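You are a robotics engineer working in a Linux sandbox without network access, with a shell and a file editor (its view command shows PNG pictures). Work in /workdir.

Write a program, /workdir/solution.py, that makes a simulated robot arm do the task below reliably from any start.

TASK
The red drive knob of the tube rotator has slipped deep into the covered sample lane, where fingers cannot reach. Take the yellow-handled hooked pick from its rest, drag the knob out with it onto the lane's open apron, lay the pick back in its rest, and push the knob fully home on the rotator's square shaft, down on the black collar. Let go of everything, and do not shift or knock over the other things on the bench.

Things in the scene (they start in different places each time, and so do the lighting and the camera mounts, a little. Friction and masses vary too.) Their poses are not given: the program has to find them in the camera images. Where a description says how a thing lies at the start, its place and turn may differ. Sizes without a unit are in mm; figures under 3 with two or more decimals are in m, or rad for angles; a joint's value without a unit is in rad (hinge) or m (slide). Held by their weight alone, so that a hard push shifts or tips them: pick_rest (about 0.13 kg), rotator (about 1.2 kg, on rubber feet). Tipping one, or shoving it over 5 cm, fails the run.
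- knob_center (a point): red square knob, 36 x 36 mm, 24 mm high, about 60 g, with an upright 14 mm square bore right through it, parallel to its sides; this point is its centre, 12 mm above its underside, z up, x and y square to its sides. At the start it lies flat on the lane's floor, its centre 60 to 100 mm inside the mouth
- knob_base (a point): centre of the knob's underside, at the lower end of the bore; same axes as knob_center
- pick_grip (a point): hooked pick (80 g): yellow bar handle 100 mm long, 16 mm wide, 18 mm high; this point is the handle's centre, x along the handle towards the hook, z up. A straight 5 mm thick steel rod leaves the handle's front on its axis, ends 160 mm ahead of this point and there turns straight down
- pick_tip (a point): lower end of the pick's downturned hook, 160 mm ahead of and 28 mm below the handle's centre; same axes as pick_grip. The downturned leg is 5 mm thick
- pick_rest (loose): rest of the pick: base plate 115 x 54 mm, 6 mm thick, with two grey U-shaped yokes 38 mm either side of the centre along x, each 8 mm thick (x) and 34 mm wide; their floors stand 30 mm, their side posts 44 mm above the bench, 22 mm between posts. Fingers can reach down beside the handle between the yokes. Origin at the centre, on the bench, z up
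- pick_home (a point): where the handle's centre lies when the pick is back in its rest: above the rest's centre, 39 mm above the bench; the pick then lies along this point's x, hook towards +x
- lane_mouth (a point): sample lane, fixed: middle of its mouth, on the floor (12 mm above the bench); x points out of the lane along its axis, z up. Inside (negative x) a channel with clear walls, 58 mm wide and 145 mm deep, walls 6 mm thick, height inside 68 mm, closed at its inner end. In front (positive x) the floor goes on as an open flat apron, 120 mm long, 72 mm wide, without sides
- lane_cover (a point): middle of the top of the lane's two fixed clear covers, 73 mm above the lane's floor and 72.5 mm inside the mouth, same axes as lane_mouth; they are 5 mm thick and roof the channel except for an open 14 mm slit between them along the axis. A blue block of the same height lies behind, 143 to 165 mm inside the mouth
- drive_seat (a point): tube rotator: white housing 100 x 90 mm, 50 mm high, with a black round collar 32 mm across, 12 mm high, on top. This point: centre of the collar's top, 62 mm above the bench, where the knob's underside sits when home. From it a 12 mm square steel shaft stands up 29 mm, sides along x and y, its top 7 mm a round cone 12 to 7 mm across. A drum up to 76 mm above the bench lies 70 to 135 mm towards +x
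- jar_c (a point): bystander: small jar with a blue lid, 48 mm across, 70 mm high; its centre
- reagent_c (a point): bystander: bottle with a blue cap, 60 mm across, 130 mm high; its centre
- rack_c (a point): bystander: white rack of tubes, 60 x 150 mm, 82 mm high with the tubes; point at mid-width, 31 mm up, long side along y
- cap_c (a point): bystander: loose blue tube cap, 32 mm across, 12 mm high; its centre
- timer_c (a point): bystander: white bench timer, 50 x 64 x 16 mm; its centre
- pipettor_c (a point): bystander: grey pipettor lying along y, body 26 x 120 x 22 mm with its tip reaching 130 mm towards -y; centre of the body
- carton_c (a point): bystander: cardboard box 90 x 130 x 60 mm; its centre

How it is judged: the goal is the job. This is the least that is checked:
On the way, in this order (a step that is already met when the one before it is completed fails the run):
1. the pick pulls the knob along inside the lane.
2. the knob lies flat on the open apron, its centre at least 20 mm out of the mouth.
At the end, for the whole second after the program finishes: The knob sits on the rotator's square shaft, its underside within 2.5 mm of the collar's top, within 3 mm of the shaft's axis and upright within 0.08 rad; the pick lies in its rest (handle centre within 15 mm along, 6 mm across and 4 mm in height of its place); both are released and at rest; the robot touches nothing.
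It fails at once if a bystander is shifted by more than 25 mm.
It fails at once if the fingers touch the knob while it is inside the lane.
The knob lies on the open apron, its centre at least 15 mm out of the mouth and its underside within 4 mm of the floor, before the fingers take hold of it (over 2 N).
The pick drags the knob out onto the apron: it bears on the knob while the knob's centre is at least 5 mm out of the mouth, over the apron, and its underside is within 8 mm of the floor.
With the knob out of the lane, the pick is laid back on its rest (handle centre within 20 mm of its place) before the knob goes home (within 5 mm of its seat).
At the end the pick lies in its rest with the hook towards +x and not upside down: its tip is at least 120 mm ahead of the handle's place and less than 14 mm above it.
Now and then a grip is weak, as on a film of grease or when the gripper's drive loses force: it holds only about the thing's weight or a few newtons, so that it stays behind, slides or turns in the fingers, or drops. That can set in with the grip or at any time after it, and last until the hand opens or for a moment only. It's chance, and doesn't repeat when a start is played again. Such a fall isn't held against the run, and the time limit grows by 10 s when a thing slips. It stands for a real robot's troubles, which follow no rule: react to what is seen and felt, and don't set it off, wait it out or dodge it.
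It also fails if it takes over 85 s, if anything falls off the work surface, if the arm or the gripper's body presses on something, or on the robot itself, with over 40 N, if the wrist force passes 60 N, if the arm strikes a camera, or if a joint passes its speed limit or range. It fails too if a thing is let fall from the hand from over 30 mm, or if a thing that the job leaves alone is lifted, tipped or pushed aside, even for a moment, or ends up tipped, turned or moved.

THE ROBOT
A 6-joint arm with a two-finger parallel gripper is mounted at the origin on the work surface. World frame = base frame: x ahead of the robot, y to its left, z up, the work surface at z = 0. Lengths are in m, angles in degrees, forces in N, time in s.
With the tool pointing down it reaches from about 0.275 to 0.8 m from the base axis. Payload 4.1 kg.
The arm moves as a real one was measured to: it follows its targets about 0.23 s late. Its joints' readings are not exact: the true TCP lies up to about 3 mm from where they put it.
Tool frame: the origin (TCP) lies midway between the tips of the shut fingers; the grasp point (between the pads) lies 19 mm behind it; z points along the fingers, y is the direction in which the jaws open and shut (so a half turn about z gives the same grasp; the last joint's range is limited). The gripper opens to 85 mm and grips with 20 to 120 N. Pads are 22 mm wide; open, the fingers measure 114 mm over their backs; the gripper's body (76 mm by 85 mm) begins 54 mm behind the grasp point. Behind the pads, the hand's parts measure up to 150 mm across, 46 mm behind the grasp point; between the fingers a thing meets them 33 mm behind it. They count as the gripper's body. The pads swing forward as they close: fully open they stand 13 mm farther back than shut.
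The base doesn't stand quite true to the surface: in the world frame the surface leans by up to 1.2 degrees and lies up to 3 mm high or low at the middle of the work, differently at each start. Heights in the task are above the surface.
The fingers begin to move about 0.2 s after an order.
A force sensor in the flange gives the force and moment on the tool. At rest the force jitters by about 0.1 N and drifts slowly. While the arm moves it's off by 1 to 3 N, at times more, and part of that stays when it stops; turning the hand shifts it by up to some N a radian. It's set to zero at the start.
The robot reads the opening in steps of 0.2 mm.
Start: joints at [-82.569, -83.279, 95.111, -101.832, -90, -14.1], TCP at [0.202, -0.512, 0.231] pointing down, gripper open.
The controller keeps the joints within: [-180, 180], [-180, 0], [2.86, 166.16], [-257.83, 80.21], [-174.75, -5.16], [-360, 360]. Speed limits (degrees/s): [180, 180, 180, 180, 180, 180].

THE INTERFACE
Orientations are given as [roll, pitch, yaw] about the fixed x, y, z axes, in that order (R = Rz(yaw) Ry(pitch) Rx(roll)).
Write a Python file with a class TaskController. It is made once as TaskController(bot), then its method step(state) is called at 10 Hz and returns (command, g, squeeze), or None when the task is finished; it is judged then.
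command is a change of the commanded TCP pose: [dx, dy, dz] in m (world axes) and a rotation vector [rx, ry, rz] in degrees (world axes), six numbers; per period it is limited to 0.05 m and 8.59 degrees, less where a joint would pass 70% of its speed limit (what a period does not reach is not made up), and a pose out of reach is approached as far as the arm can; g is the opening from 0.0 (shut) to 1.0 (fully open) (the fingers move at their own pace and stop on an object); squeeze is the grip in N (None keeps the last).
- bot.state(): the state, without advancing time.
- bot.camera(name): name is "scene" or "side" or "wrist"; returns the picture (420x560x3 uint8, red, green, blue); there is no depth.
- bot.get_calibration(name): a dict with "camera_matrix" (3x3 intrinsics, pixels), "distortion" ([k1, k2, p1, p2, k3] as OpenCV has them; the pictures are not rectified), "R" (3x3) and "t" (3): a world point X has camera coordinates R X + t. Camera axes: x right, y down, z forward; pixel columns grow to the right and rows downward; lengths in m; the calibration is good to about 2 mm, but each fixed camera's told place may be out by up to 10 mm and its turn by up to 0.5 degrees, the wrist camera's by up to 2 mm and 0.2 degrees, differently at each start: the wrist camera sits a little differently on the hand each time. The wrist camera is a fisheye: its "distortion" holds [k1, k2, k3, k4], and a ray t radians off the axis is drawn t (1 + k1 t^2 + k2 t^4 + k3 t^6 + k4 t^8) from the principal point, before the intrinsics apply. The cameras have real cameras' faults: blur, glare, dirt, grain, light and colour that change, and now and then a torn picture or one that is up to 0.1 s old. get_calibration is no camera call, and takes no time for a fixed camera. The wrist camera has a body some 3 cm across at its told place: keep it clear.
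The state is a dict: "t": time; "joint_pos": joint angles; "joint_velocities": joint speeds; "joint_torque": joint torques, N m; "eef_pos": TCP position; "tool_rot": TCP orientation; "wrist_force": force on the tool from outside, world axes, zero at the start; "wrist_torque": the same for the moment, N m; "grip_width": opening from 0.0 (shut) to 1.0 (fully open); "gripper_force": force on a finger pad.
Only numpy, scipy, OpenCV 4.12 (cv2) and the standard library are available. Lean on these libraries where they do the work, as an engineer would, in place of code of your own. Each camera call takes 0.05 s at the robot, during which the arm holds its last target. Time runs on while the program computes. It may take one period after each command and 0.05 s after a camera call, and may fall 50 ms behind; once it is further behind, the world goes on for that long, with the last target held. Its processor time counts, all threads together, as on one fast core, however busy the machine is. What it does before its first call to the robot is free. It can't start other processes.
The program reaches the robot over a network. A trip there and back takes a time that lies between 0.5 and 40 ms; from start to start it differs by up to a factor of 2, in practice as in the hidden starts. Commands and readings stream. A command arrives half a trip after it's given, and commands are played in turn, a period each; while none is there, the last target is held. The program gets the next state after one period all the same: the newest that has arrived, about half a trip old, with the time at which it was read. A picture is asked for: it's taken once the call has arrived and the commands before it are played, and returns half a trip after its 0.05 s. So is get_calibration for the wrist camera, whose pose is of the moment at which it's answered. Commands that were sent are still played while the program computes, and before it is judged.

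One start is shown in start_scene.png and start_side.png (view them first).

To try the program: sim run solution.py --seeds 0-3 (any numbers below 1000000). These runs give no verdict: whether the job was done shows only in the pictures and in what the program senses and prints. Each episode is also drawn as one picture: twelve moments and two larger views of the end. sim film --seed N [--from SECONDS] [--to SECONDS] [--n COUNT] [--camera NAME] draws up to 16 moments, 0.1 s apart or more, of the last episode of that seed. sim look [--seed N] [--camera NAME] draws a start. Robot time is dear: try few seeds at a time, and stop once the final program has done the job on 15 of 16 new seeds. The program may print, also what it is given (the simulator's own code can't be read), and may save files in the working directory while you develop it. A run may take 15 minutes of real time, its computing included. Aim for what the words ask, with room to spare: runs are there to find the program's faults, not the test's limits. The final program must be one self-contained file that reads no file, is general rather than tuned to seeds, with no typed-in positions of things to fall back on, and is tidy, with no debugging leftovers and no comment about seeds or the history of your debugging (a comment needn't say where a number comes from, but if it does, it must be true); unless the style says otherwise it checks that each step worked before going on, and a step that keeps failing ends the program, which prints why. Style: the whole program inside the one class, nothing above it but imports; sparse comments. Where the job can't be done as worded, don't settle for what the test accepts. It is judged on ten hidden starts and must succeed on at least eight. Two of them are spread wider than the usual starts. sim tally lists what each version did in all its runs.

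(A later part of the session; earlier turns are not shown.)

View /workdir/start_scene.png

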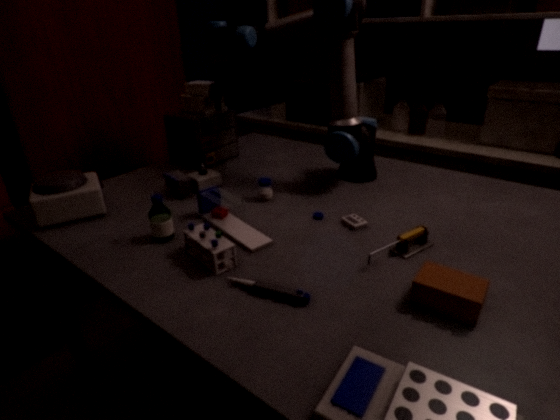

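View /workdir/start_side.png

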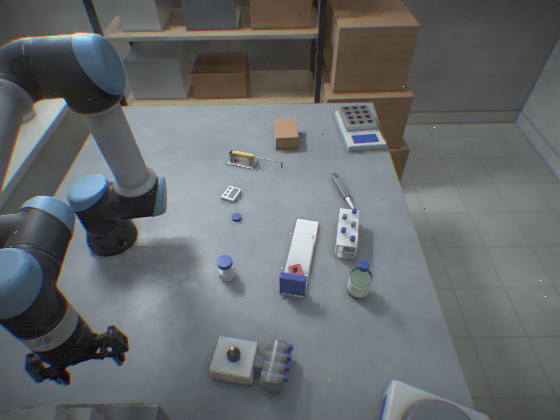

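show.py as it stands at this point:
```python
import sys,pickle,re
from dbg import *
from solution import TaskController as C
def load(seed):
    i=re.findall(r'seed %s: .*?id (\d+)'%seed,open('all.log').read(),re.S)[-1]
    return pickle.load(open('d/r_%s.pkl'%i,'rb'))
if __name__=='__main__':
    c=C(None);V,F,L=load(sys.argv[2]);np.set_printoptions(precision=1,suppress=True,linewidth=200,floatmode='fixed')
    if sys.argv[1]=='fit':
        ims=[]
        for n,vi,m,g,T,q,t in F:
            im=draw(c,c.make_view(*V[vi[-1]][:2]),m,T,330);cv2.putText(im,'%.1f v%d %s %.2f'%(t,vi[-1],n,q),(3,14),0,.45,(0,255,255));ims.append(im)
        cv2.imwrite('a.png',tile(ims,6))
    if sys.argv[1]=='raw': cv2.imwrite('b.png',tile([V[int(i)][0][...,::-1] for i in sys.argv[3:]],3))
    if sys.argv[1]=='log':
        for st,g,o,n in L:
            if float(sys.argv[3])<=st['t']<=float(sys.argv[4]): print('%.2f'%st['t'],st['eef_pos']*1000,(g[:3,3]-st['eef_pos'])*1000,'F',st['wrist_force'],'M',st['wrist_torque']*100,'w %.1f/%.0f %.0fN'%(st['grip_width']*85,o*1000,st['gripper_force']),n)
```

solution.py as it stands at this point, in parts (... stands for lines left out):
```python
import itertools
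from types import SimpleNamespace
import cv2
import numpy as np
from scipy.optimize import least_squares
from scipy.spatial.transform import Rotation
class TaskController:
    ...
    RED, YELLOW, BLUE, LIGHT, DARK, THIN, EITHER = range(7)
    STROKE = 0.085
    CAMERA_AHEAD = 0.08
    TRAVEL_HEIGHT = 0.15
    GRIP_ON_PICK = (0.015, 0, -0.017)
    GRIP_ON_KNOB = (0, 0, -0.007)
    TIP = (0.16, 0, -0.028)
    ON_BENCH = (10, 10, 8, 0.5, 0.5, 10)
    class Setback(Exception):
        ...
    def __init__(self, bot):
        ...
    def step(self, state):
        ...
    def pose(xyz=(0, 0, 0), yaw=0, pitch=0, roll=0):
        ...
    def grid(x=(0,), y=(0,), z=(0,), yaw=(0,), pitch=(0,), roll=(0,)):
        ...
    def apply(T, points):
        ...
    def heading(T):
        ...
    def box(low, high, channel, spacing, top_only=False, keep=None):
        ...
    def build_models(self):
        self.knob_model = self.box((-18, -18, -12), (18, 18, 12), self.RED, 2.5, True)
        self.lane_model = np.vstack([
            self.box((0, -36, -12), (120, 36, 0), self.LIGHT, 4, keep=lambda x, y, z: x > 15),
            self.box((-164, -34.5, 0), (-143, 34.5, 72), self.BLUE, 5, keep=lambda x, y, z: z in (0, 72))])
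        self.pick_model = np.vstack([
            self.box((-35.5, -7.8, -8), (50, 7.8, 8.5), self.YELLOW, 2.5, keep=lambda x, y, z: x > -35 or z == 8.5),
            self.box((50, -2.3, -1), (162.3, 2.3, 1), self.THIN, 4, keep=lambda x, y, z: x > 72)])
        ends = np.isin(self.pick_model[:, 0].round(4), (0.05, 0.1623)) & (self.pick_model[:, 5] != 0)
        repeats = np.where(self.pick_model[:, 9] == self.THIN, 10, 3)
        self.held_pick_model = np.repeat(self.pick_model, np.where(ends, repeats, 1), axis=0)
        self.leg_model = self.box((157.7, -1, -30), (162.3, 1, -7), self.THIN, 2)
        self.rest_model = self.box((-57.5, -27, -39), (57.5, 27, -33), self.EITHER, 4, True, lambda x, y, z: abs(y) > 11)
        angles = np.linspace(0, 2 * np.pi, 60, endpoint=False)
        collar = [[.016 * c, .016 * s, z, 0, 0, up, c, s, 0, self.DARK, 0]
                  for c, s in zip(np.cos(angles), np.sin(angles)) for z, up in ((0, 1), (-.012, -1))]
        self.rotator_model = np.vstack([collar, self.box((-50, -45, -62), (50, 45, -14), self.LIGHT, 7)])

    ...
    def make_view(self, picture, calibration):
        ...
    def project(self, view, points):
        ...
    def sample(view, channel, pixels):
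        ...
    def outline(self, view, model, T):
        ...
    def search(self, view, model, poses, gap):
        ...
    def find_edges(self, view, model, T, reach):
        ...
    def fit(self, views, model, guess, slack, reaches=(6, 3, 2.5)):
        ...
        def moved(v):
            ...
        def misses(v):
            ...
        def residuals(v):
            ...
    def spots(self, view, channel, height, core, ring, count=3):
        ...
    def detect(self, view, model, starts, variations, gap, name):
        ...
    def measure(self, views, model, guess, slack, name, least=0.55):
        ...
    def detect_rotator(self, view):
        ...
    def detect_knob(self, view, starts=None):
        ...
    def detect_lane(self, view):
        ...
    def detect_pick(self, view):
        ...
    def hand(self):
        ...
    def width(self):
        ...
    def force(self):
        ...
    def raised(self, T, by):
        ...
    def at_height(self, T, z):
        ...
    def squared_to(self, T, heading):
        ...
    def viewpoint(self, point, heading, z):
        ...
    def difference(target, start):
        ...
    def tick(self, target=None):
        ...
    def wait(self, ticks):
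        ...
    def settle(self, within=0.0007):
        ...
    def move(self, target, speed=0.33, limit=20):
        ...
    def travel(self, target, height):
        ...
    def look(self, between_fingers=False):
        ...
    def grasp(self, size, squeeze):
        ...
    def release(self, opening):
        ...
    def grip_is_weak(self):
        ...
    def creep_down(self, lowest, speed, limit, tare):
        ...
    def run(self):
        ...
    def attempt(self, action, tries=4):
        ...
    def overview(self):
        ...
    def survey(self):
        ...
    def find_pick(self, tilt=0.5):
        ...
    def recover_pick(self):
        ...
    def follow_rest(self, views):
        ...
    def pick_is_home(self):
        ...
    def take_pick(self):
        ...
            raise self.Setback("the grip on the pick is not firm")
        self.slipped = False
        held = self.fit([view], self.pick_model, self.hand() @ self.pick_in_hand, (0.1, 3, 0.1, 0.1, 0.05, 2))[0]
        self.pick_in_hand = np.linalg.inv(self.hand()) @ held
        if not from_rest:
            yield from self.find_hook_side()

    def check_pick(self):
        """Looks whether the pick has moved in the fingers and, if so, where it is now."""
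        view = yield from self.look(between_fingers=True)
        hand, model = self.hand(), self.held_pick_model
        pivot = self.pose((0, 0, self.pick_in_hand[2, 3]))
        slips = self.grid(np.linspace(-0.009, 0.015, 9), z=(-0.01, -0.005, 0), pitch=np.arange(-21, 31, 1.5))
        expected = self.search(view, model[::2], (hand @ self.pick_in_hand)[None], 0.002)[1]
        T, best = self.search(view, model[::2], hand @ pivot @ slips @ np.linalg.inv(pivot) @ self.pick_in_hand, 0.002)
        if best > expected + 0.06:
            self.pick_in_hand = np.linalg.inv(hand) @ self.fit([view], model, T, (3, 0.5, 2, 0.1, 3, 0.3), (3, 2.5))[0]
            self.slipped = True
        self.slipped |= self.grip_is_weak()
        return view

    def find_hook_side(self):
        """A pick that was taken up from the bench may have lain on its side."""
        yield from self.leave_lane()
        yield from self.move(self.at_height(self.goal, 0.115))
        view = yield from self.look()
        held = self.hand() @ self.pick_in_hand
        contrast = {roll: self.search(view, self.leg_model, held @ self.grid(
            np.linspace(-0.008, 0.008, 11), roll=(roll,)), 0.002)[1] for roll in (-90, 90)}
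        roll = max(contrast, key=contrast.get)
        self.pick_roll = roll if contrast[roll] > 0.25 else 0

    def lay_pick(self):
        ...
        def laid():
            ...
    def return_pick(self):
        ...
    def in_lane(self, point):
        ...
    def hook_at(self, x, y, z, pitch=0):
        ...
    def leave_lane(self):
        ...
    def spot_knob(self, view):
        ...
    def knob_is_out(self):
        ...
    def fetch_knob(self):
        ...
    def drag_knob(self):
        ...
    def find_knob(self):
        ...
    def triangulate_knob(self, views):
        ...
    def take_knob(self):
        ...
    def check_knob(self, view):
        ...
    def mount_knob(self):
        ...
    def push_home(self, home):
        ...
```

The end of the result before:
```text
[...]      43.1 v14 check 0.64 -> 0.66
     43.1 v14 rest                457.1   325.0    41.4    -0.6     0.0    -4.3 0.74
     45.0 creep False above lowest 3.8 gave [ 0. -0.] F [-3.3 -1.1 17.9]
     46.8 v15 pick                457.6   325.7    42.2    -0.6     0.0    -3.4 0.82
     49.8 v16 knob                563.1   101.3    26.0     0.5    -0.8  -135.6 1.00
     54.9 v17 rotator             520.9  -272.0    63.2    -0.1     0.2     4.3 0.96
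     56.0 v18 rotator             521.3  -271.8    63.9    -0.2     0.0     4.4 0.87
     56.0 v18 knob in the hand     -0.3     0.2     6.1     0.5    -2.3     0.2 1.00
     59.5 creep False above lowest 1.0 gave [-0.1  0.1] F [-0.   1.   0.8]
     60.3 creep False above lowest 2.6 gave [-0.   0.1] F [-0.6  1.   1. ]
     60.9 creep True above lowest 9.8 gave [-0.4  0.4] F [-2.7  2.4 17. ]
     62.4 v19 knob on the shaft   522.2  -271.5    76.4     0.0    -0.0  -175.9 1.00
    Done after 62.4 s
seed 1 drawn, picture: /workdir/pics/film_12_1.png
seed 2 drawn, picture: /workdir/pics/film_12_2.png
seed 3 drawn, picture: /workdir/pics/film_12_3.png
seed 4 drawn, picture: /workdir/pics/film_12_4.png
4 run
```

```bash
cd /workdir; python3 show.py log 2 30.3 31.6;python3 show.py log 2 36.8 38.2; python3 show.py log 2 45.6 47.2; python3 show.py log 3 30.5 31.5; python3 show.py log 3 45.8 47; python3 show.py fit 1; cp a.png c.png; python3 show.py fit 4
```

View /workdir/c.png

View /workdir/a.png

```text
30.36 [395.5 279.4  32.6] [ 0.0 -0.0 -5.2] F [-0.1  1.3 -0.1] M [-1.6 -0.0 -0.8] w 14.5/0 88N return_pick/lay_pick/creep_down/creep_down
30.46 [395.5 279.4  31.0] [ 0.0 -0.0 -5.2] F [-0.5  1.2 -0.7] M [-1.1  0.9 -1.1] w 14.5/0 88N return_pick/lay_pick/creep_down/creep_down
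30.56 [395.5 279.4  29.4] [ 0.0 -0.0 -5.2] F [ 0.1  1.1 -0.9] M [-0.3 -0.7 -0.8] w 14.5/0 88N return_pick/lay_pick/creep_down/creep_down
30.66 [395.5 279.4  27.8] [ 0.0 -0.0 -5.2] F [-0.5  1.3 -0.4] M [-0.8 -0.7 -1.3] w 14.5/0 88N return_pick/lay_pick/creep_down/creep_down
30.76 [395.4 279.4  26.2] [ 0.1  0.0 -5.2] F [ 0.3  1.6 -0.6] M [-0.5  0.2 -1.8] w 14.5/0 88N return_pick/lay_pick/creep_down/creep_down
30.86 [396.0 279.6  25.2] [-0.5 -0.2 -4.2] F [-3.8 -0.5 21.6] M [-32.5  97.0   1.7] w 14.5/34 91N return_pick/lay_pick/release
30.96 [397.0 280.0  24.9] [-1.5 -0.6 -3.9] F [-7.4 -2.1 43.9] M [-66.4 194.9   3.7] w 14.5/34 94N return_pick/lay_pick/release
31.06 [397.7 280.3  24.7] [-2.2 -0.9 -3.7] F [-8.6 -2.7 55.3] M [-84.2 245.7   5.6] w 14.5/34 96N return_pick/lay_pick/release
31.16 [395.7 279.5  22.0] [-0.3 -0.1 -1.0] F [-0.2  1.1 -0.5] M [-2.3  4.4  0.5] w 26.5/34 0N return_pick/lay_pick/release
31.26 [395.5 279.4  21.2] [ 0.0 -0.0  5.6] F [ 0.1  1.2 -0.2] M [-0.2  0.7 -1.2] w 34.0/34 0N return_pick/lay_pick/move
31.36 [395.4 279.4  21.2] [ 0.1 -0.0 19.8] F [ 0.1  1.1 -0.3] M [-0.5  1.7 -0.2] w 34.0/34 0N return_pick/lay_pick/move
31.46 [395.4 279.4  23.1] [ 0.1  0.0 32.0] F [ 0.3  1.0 -0.9] M [-0.8  0.4 -0.8] w 34.0/34 0N return_pick/lay_pick/move
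31.56 [395.4 279.4  29.5] [ 0.0 -0.0 31.5] F [-0.6  1.1 -1.5] M [ 0.6 -0.5 -1.4] w 34.0/34 0N return_pick/lay_pick/move
36.81 [ 449.7 -118.8   71.8] [ -0.9   0.0 -29.7] F [-1.7 -0.7 -0.2] M [ 2.2 -1.4  3.5] w 58.0/58 0N mount_knob/take_knob/move
36.91 [ 449.3 -118.9   58.4] [ -0.5   0.1 -21.8] F [-2.1 -1.9 -0.6] M [ 2.0 -1.4  3.5] w 58.0/58 0N mount_knob/take_knob/move
37.01 [ 449.0 -118.8   49.9] [ -0.2   0.1 -20.8] F [-1.8 -0.6  0.2] M [ 2.5 -0.7  3.4] w 58.0/58 0N mount_knob/take_knob/move
37.11 [ 449.0 -118.8   43.7] [ -0.2   0.0 -22.1] F [-0.8 -1.1  0.1] M [ 1.7 -1.7  3.1] w 58.0/58 0N mount_knob/take_knob/move
37.21 [ 449.0 -118.9   37.5] [ -0.1   0.1 -21.3] F [-2.5 -1.5 -0.6] M [ 1.0 -1.7  4.2] w 58.0/58 0N mount_knob/take_knob/move
37.31 [ 449.0 -118.8   30.7] [ -0.1   0.0 -16.5] F [-1.5 -1.0  0.3] M [ 1.8 -1.9  2.8] w 58.0/58 0N mount_knob/take_knob/move
37.41 [ 448.9 -118.8   24.1] [ -0.1   0.0 -10.0] F [-2.6 -0.3  0.2] M [ 1.7 -2.1  3.3] w 58.0/58 0N mount_knob/take_knob/settle
37.51 [ 448.9 -118.8   19.3] [-0.1  0.0 -5.1] F [-1.9 -1.1  0.1] M [ 1.2 -1.5  4.0] w 58.0/58 0N mount_knob/take_knob/settle
37.61 [ 448.8 -118.7   16.4] [ 0.0 -0.1 -2.3] F [-1.7 -1.4  0.5] M [ 2.3 -1.7  2.8] w 58.0/0 0N mount_knob/take_knob/grasp/wait
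37.71 [ 448.8 -118.7   15.1] [ 0.0 -0.0 -1.0] F [-1.8 -1.4  0.6] M [ 2.4 -0.7  2.9] w 58.0/0 0N mount_knob/take_knob/grasp/wait
37.81 [ 448.8 -118.8   14.6] [-0.0 -0.0 -0.4] F [-1.6 -1.3  0.3] M [ 2.9 -1.2  3.1] w 58.0/0 0N mount_knob/take_knob/grasp/wait
37.91 [ 448.8 -118.8   14.3] [-0.0 -0.0 -0.2] F [-1.8 -1.4  0.8] M [ 1.6 -1.6  3.2] w 46.2/0 0N mount_knob/take_knob/grasp/wait
38.01 [ 449.2 -118.9   14.6] [-0.3  0.1 -0.5] F [-2.1 -0.6 10.0] M [35.8 21.0  3.3] w 34.4/0 71N mount_knob/take_knob/grasp
38.11 [ 449.1 -119.0   14.5] [-0.3  0.2  6.3] F [-2.2 -1.4  7.8] M [17.9 22.1  3.5] w 34.4/0 71N mount_knob/travel/move
45.65 [ 596.1 -360.7   69.0] [-0.0 -0.1 -4.9] F [-0.7 -1.4 -0.1] M [ 1.0 -0.6  2.2] w 34.4/0 70N mount_knob/push_home/creep_down/creep_down
45.75 [ 596.0 -360.7   67.5] [ 0.0 -0.0 -4.9] F [-0.6 -1.2 -0.7] M [ 0.3 -0.5  1.4] w 34.4/0 70N mount_knob/push_home/creep_down/creep_down
45.85 [ 596.1 -360.7   66.0] [-0.0 -0.1 -4.0] F [-1.0 -0.9 -0.3] M [ 1.4 -0.9  1.9] w 34.4/0 70N mount_knob/push_home/creep_down/creep_down
45.95 [ 596.0 -360.7   64.5] [ 0.0 -0.0 -3.2] F [-0.7 -0.8 -0.4] M [ 1.5 -0.5  1.4] w 34.4/0 70N mount_knob/push_home/creep_down/creep_down
46.05 [ 596.0 -360.7   63.2] [ 0.0 -0.1 -2.7] F [-0.9 -1.2  0.5] M [5.2 2.4 1.9] w 34.4/0 70N mount_knob/push_home/creep_down/creep_down
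46.15 [ 596.3 -360.9   63.0] [-0.4  0.3 -2.7] F [-2.1 -0.2 10.0] M [28.7 31.6  2.2] w 34.4/0 71N mount_knob/push_home/creep_down/creep_down
46.25 [ 596.6 -361.1   62.8] [-0.6  0.4 -1.8] F [-2.9  0.4 15.3] M [45.1 47.5  2.6] w 34.4/0 72N mount_knob/push_home
46.35 [ 596.7 -361.3   62.7] [-0.8  0.6 -1.7] F [-3.1  0.8 18.5] M [55.7 56.9  1.7] w 34.4/58 72N mount_knob/release
46.45 [ 596.7 -361.3   62.7] [-0.8  0.6 -1.7] F [-2.6  0.7 17.6] M [46.9 42.3  1.6] w 34.4/58 72N mount_knob/release
46.55 [ 596.7 -361.3   62.8] [-0.8  0.6 -1.8] F [-1.8  0.1 16.2] M [33.8 22.7  1.4] w 34.4/58 72N mount_knob/release
46.65 [ 596.0 -360.7   61.3] [-0.1 -0.0 -0.3] F [-0.7 -0.7 -0.6] M [ 2.5 -0.9  1.0] w 46.4/58 0N mount_knob/release
46.75 [ 596.0 -360.6   61.1] [-0.0 -0.0  4.8] F [-0.8 -0.9  0.1] M [ 0.5 -1.4  2.2] w 57.8/58 0N mount_knob/move
46.85 [ 595.9 -360.6   61.1] [ 0.0 -0.1 17.2] F [-0.9 -0.8 -0.3] M [ 1.0 -0.6  1.1] w 58.0/58 0N mount_knob/move
46.95 [ 595.9 -360.6   62.7] [ 0.1 -0.1 31.1] F [-0.4 -1.3 -0.8] M [ 0.5 -1.4  1.6] w 58.0/58 0N mount_knob/move
47.05 [ 595.9 -360.6   68.2] [ 0.1 -0.1 38.0] F [ 0.5 -1.1 -0.1] M [ 1.4 -0.7  0.9] w 58.0/58 0N mount_knob/move
47.15 [ 596.0 -360.6   78.2] [-0.0 -0.0 32.8] F [-1.2 -0.7 -2.0] M [ 0.9 -1.9  2.2] w 58.0/58 0N mount_knob/move
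30.55 [440.1 250.3  30.1] [ 0.0 -0.0 -5.2] F [-1.4 -0.6 -1.6] M [-0.3  2.7 -0.5] w 14.1/0 88N return_pick/lay_pick/creep_down/creep_down
30.65 [440.1 250.3  28.5] [ 0.1  0.0 -5.2] F [-1.7 -0.1 -0.8] M [ 0.4  2.2 -0.2] w 14.1/0 88N return_pick/lay_pick/creep_down/creep_down
30.75 [440.1 250.3  27.0] [ 0.0 -0.0 -5.2] F [-1.4  0.1 -0.8] M [ 1.1  1.4 -0.8] w 14.1/0 88N return_pick/lay_pick/creep_down/creep_down
30.85 [440.1 250.3  25.3] [ 0.1 -0.0 -5.2] F [-1.8  0.2 -0.7] M [ 0.6  1.0 -0.4] w 14.1/0 88N return_pick/lay_pick/creep_down/creep_down
30.95 [440.6 250.5  24.3] [-0.4 -0.1 -4.1] F [-6.3 -1.0 22.1] M [-32.1 134.0   1.5] w 14.1/34 91N return_pick/lay_pick/release
31.05 [441.6 250.7  24.0] [-1.4 -0.4 -3.9] F [-10.5  -2.6  43.9] M [-65.4 261.6   2.4] w 14.1/34 94N return_pick/lay_pick/release
31.15 [442.2 251.0  23.9] [-2.0 -0.6 -3.7] F [-12.7  -3.2  55.1] M [-82.7 327.2   2.9] w 14.1/34 96N return_pick/lay_pick/release
31.25 [440.4 250.4  21.2] [-0.3 -0.1 -1.1] F [-2.4  0.4 -0.8] M [-0.9  8.0 -0.6] w 26.1/34 0N return_pick/lay_pick/release
31.35 [440.1 250.4  20.4] [-0.0 -0.0  5.6] F [-1.9  0.0 -0.7] M [ 0.9  2.3 -0.5] w 34.0/34 0N return_pick/lay_pick/move
31.45 [440.1 250.3  20.3] [ 0.0 -0.0 19.8] F [-1.4 -0.1 -0.8] M [ 0.3  3.1 -0.1] w 34.0/34 0N return_pick/lay_pick/move
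45.84 [ 551.6 -349.6   72.3] [ 0.0 -0.0 -4.9] F [ 0.5 -0.5 -1.0] M [-1.0 -1.5  1.0] w 34.4/0 70N mount_knob/push_home/creep_down/creep_down
45.94 [ 551.6 -349.6   70.7] [ 0.1 -0.0 -4.8] F [ 0.2 -0.6 -0.8] M [-0.0 -1.4  0.5] w 34.4/0 70N mount_knob/push_home/creep_down/creep_down
46.04 [ 551.6 -349.5   69.3] [ 0.0 -0.1 -4.1] F [ 0.5 -0.9 -0.6] M [-0.1 -0.4  1.3] w 34.4/0 70N mount_knob/push_home/creep_down/creep_down
46.14 [ 551.6 -349.6   67.7] [ 0.0 -0.1 -3.2] F [ 0.1 -1.2 -1.3] M [-1.1 -0.8  0.3] w 34.4/0 70N mount_knob/push_home/creep_down/creep_down
46.24 [ 551.6 -349.6   66.5] [ 0.0 -0.0 -2.7] F [ 0.2 -0.9 -0.7] M [-1.0 -1.4  0.8] w 34.4/0 70N mount_knob/push_home/creep_down/creep_down
46.34 [ 551.9 -349.8   66.1] [-0.4  0.3 -2.6] F [-1.9  1.2  9.6] M [38.8 47.1  0.8] w 34.4/0 71N mount_knob/push_home/creep_down/creep_down
46.44 [ 552.0 -349.9   65.9] [-0.6  0.4 -1.6] F [-4.9  3.5 17.5] M [106.1 131.7  -0.0] w 34.4/0 72N mount_knob/push_home
46.54 [ 552.0 -350.0   65.9] [-0.6  0.5 -1.5] F [-6.5  4.7 21.7] M [138.7 171.2  -1.0] w 34.4/58 72N mount_knob/release
46.64 [ 552.0 -350.0   65.9] [-0.6  0.5 -1.6] F [-5.2  3.9 20.2] M [120.5 143.8   0.2] w 34.4/58 72N mount_knob/release
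46.74 [ 552.0 -350.0   65.9] [-0.5  0.4 -1.6] F [-4.3  3.4 18.9] M [103.0 117.4  -1.1] w 34.4/58 72N mount_knob/release
46.84 [ 551.5 -349.6   64.6] [-0.1  0.0 -0.3] F [ 0.4 -1.0 -0.6] M [1.0 0.2 1.0] w 46.4/58 0N mount_knob/release
46.94 [ 551.4 -349.5   64.4] [-0.0 -0.0  4.7] F [ 0.9 -1.0 -0.4] M [-1.2 -1.7  1.6] w 57.8/58 0N mount_knob/move
```

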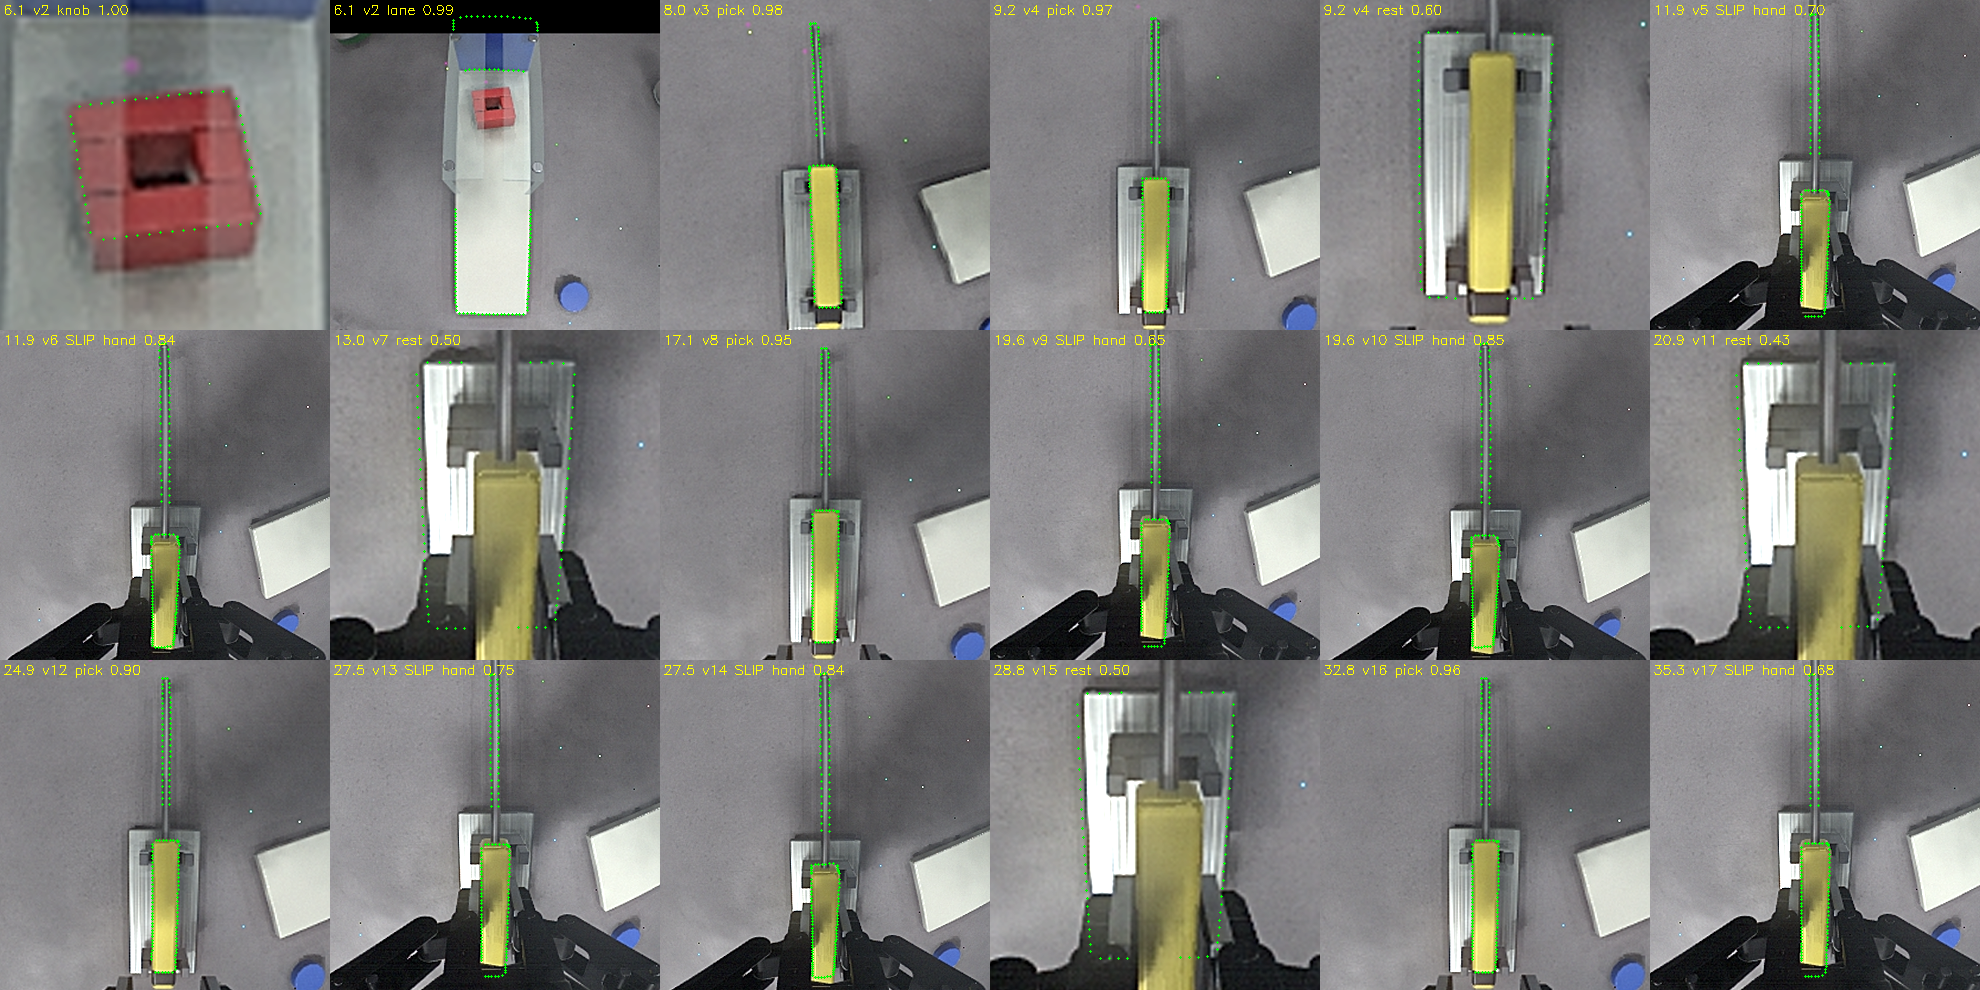

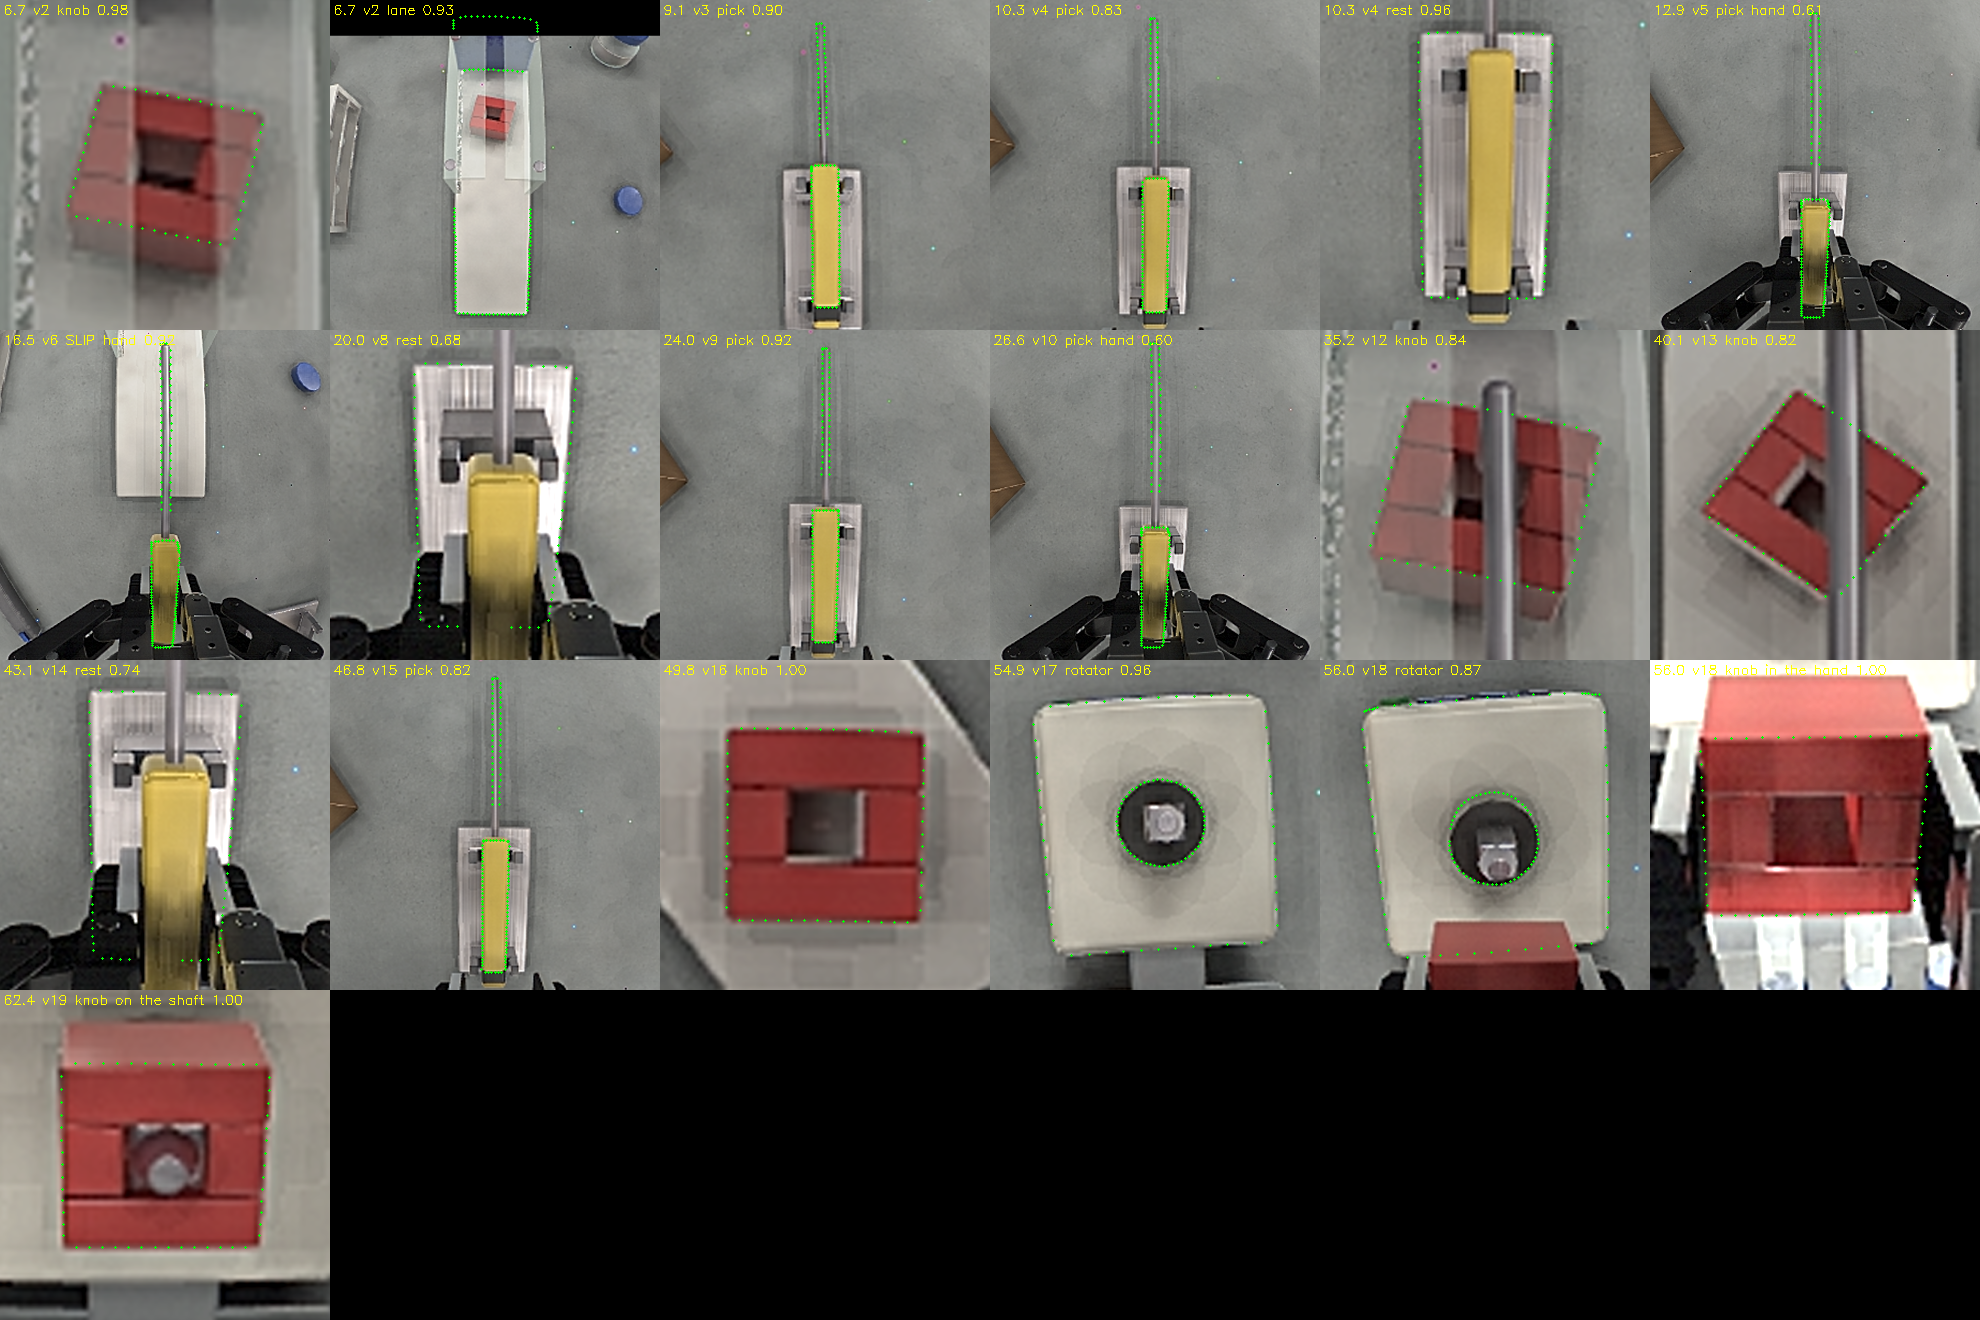

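```bash
cd /workdir; cat > ed.py <<'E'
s=open('solution.py').read()
def rep(a,b):
    global s
    assert s.count(a)==1,a
    s=s.replace(a,b)
def between(a,b,new):
    global s
    i=s.index(a);j=s.index(b,i) if b else len(s)
    s=s[:i]+new+s[j:]
def save(): open('solution.py','w').write(s)
E
python3 - <<'E'
from ed import *
between("        ends = np.isin","        self.leg_model","")
rep("self.box((-50, -45, -62), (50, 45, -14)","self.box((-49.4, -44.4, -62), (49.4, 44.4, -14)")
between("    def check_pick","    def find_hook_side",'''    def pick_slip(self, view, held):
        """How far the held pick has slid along its axis and pitched, from the ends of its handle and rod."""
        along = np.arange(0.025, 0.085, 0.0005)
        strips = np.array([[(x, y, -0.008) for x in along] for y in (-0.005, 0.005)])
        yellow = np.nan_to_num(self.sample(view, self.YELLOW, self.project(view, self.apply(held, strips)))).max(0)
        slide = along[np.cumsum(np.sign(yellow - 0.25 * np.median(yellow[:25]))).argmax()] - 0.05

        pitches = np.arange(-16, 45, 0.5)
        pivot = np.array([self.GRIP_ON_PICK[0], 0, 0])
        poses = held @ self.pose(pivot) @ self.grid(y=(-0.0015, 0, 0.0015), pitch=pitches) @ self.pose(-pivot)
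        along = np.r_[np.linspace(0.08, 0.14, 13), np.linspace(0.146, 0.162, 9), np.linspace(0.164, 0.18, 9)]
        strips = np.array([(x + slide, y, 0) for x in along for y in (-0.0055, -0.001, 0.001, 0.0055)])
        points = strips @ poses[:, :3, :3].transpose(0, 2, 1) + poses[:, None, :3, 3]
        thin = np.nan_to_num(self.sample(view, self.THIN, self.project(view, points))).reshape(len(poses), -1, 4)
        ridge = np.tanh((thin[..., 1:3].mean(2) - thin[..., ::3].mean(2)).clip(0) / 0.1)
        score = 0.5 * ridge[:, :13].mean(1) + ridge[:, 13:22].mean(1) - ridge[:, 22:].mean(1)
        return slide, pitches[score.argmax() // 3]

    def check_pick(self):
        view = yield from self.look(between_fingers=True)
        slide, pitch = self.pick_slip(view, self.hand() @ self.pick_in_hand)
        if abs(slide) > 0.004 or abs(pitch - 700 * slide) > 2.5:
            pivot = np.array([self.GRIP_ON_PICK[0], 0, 0])
            self.pick_in_hand = self.pick_in_hand @ self.pose(pivot, pitch=pitch) @ self.pose((slide, 0, 0) - pivot)
            self.slipped = True
        self.slipped |= self.grip_is_weak()
        return view

''')
save()
E
cat > t3.py <<'E'
from show import *
import glob,time
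c=C(None)
for f in sorted(glob.glob('d/r_*')):
    V,F,L=pickle.load(open(f,'rb'));o=[]
    for i,(p,cal,st) in enumerate(V):
        if 12<st['grip_width']*85<19:
            v=c.make_view(p,cal);v.last_row=315;c.state=st
            s,pt=c.pick_slip(v,c.hand()@c.pose((-.015,0,.0167)));o.append('v%d %.1f/%.1f'%(i,s*1e3,pt-700*s))
    print(f[4:-4],'  '.join(o))
E
python3 t3.py
```

```text
5744360973 v5 -1.5/-3.0  v6 -1.5/-3.0  v7 -2.0/-3.1  v8 -6.5/-6.5  v9 -2.0/-2.6  v10 -1.5/-2.5  v11 -2.0/-2.6  v12 -6.5/-3.5  v13 -1.5/-2.5  v14 -1.5/-2.5  v15 -2.0/-2.6  v16 -6.5/-3.5  v17 -2.0/-3.1  v18 -1.5/-2.5  v19 -2.0/-2.6  v20 -6.5/-6.5
5744361192 v5 1.0/-1.2  v6 1.0/-1.2  v7 0.5/-0.9  v8 0.5/31.1  v9 0.5/20.6  v10 0.5/-1.4
6019863662 v5 -0.5/-1.7  v6 -0.5/-1.7  v7 -4.5/-7.9  v8 -0.5/-2.2  v9 -0.5/-1.2
6019865417 v5 1.0/-1.2  v6 0.5/-1.4  v7 2.0/-5.9  v8 1.0/-1.7  v9 1.0/-1.2
6020067395 v5 -1.0/-0.8  v6 0.5/-0.9  v7 0.5/-0.9  v8 0.5/-0.4  v10 5.0/-4.0  v11 4.5/-4.2  v12 3.5/-9.5  v13 5.0/-4.5  v14 5.0/-3.5
6020078838 v5 0.5/-0.4  v6 0.5/0.1  v7 0.5/0.6  v9 2.0/-0.9  v10 2.0/-0.9  v11 1.5/-0.6  v13 3.0/-1.6  v14 3.0/-1.6  v15 3.0/-1.1  v17 2.0/-0.9
```

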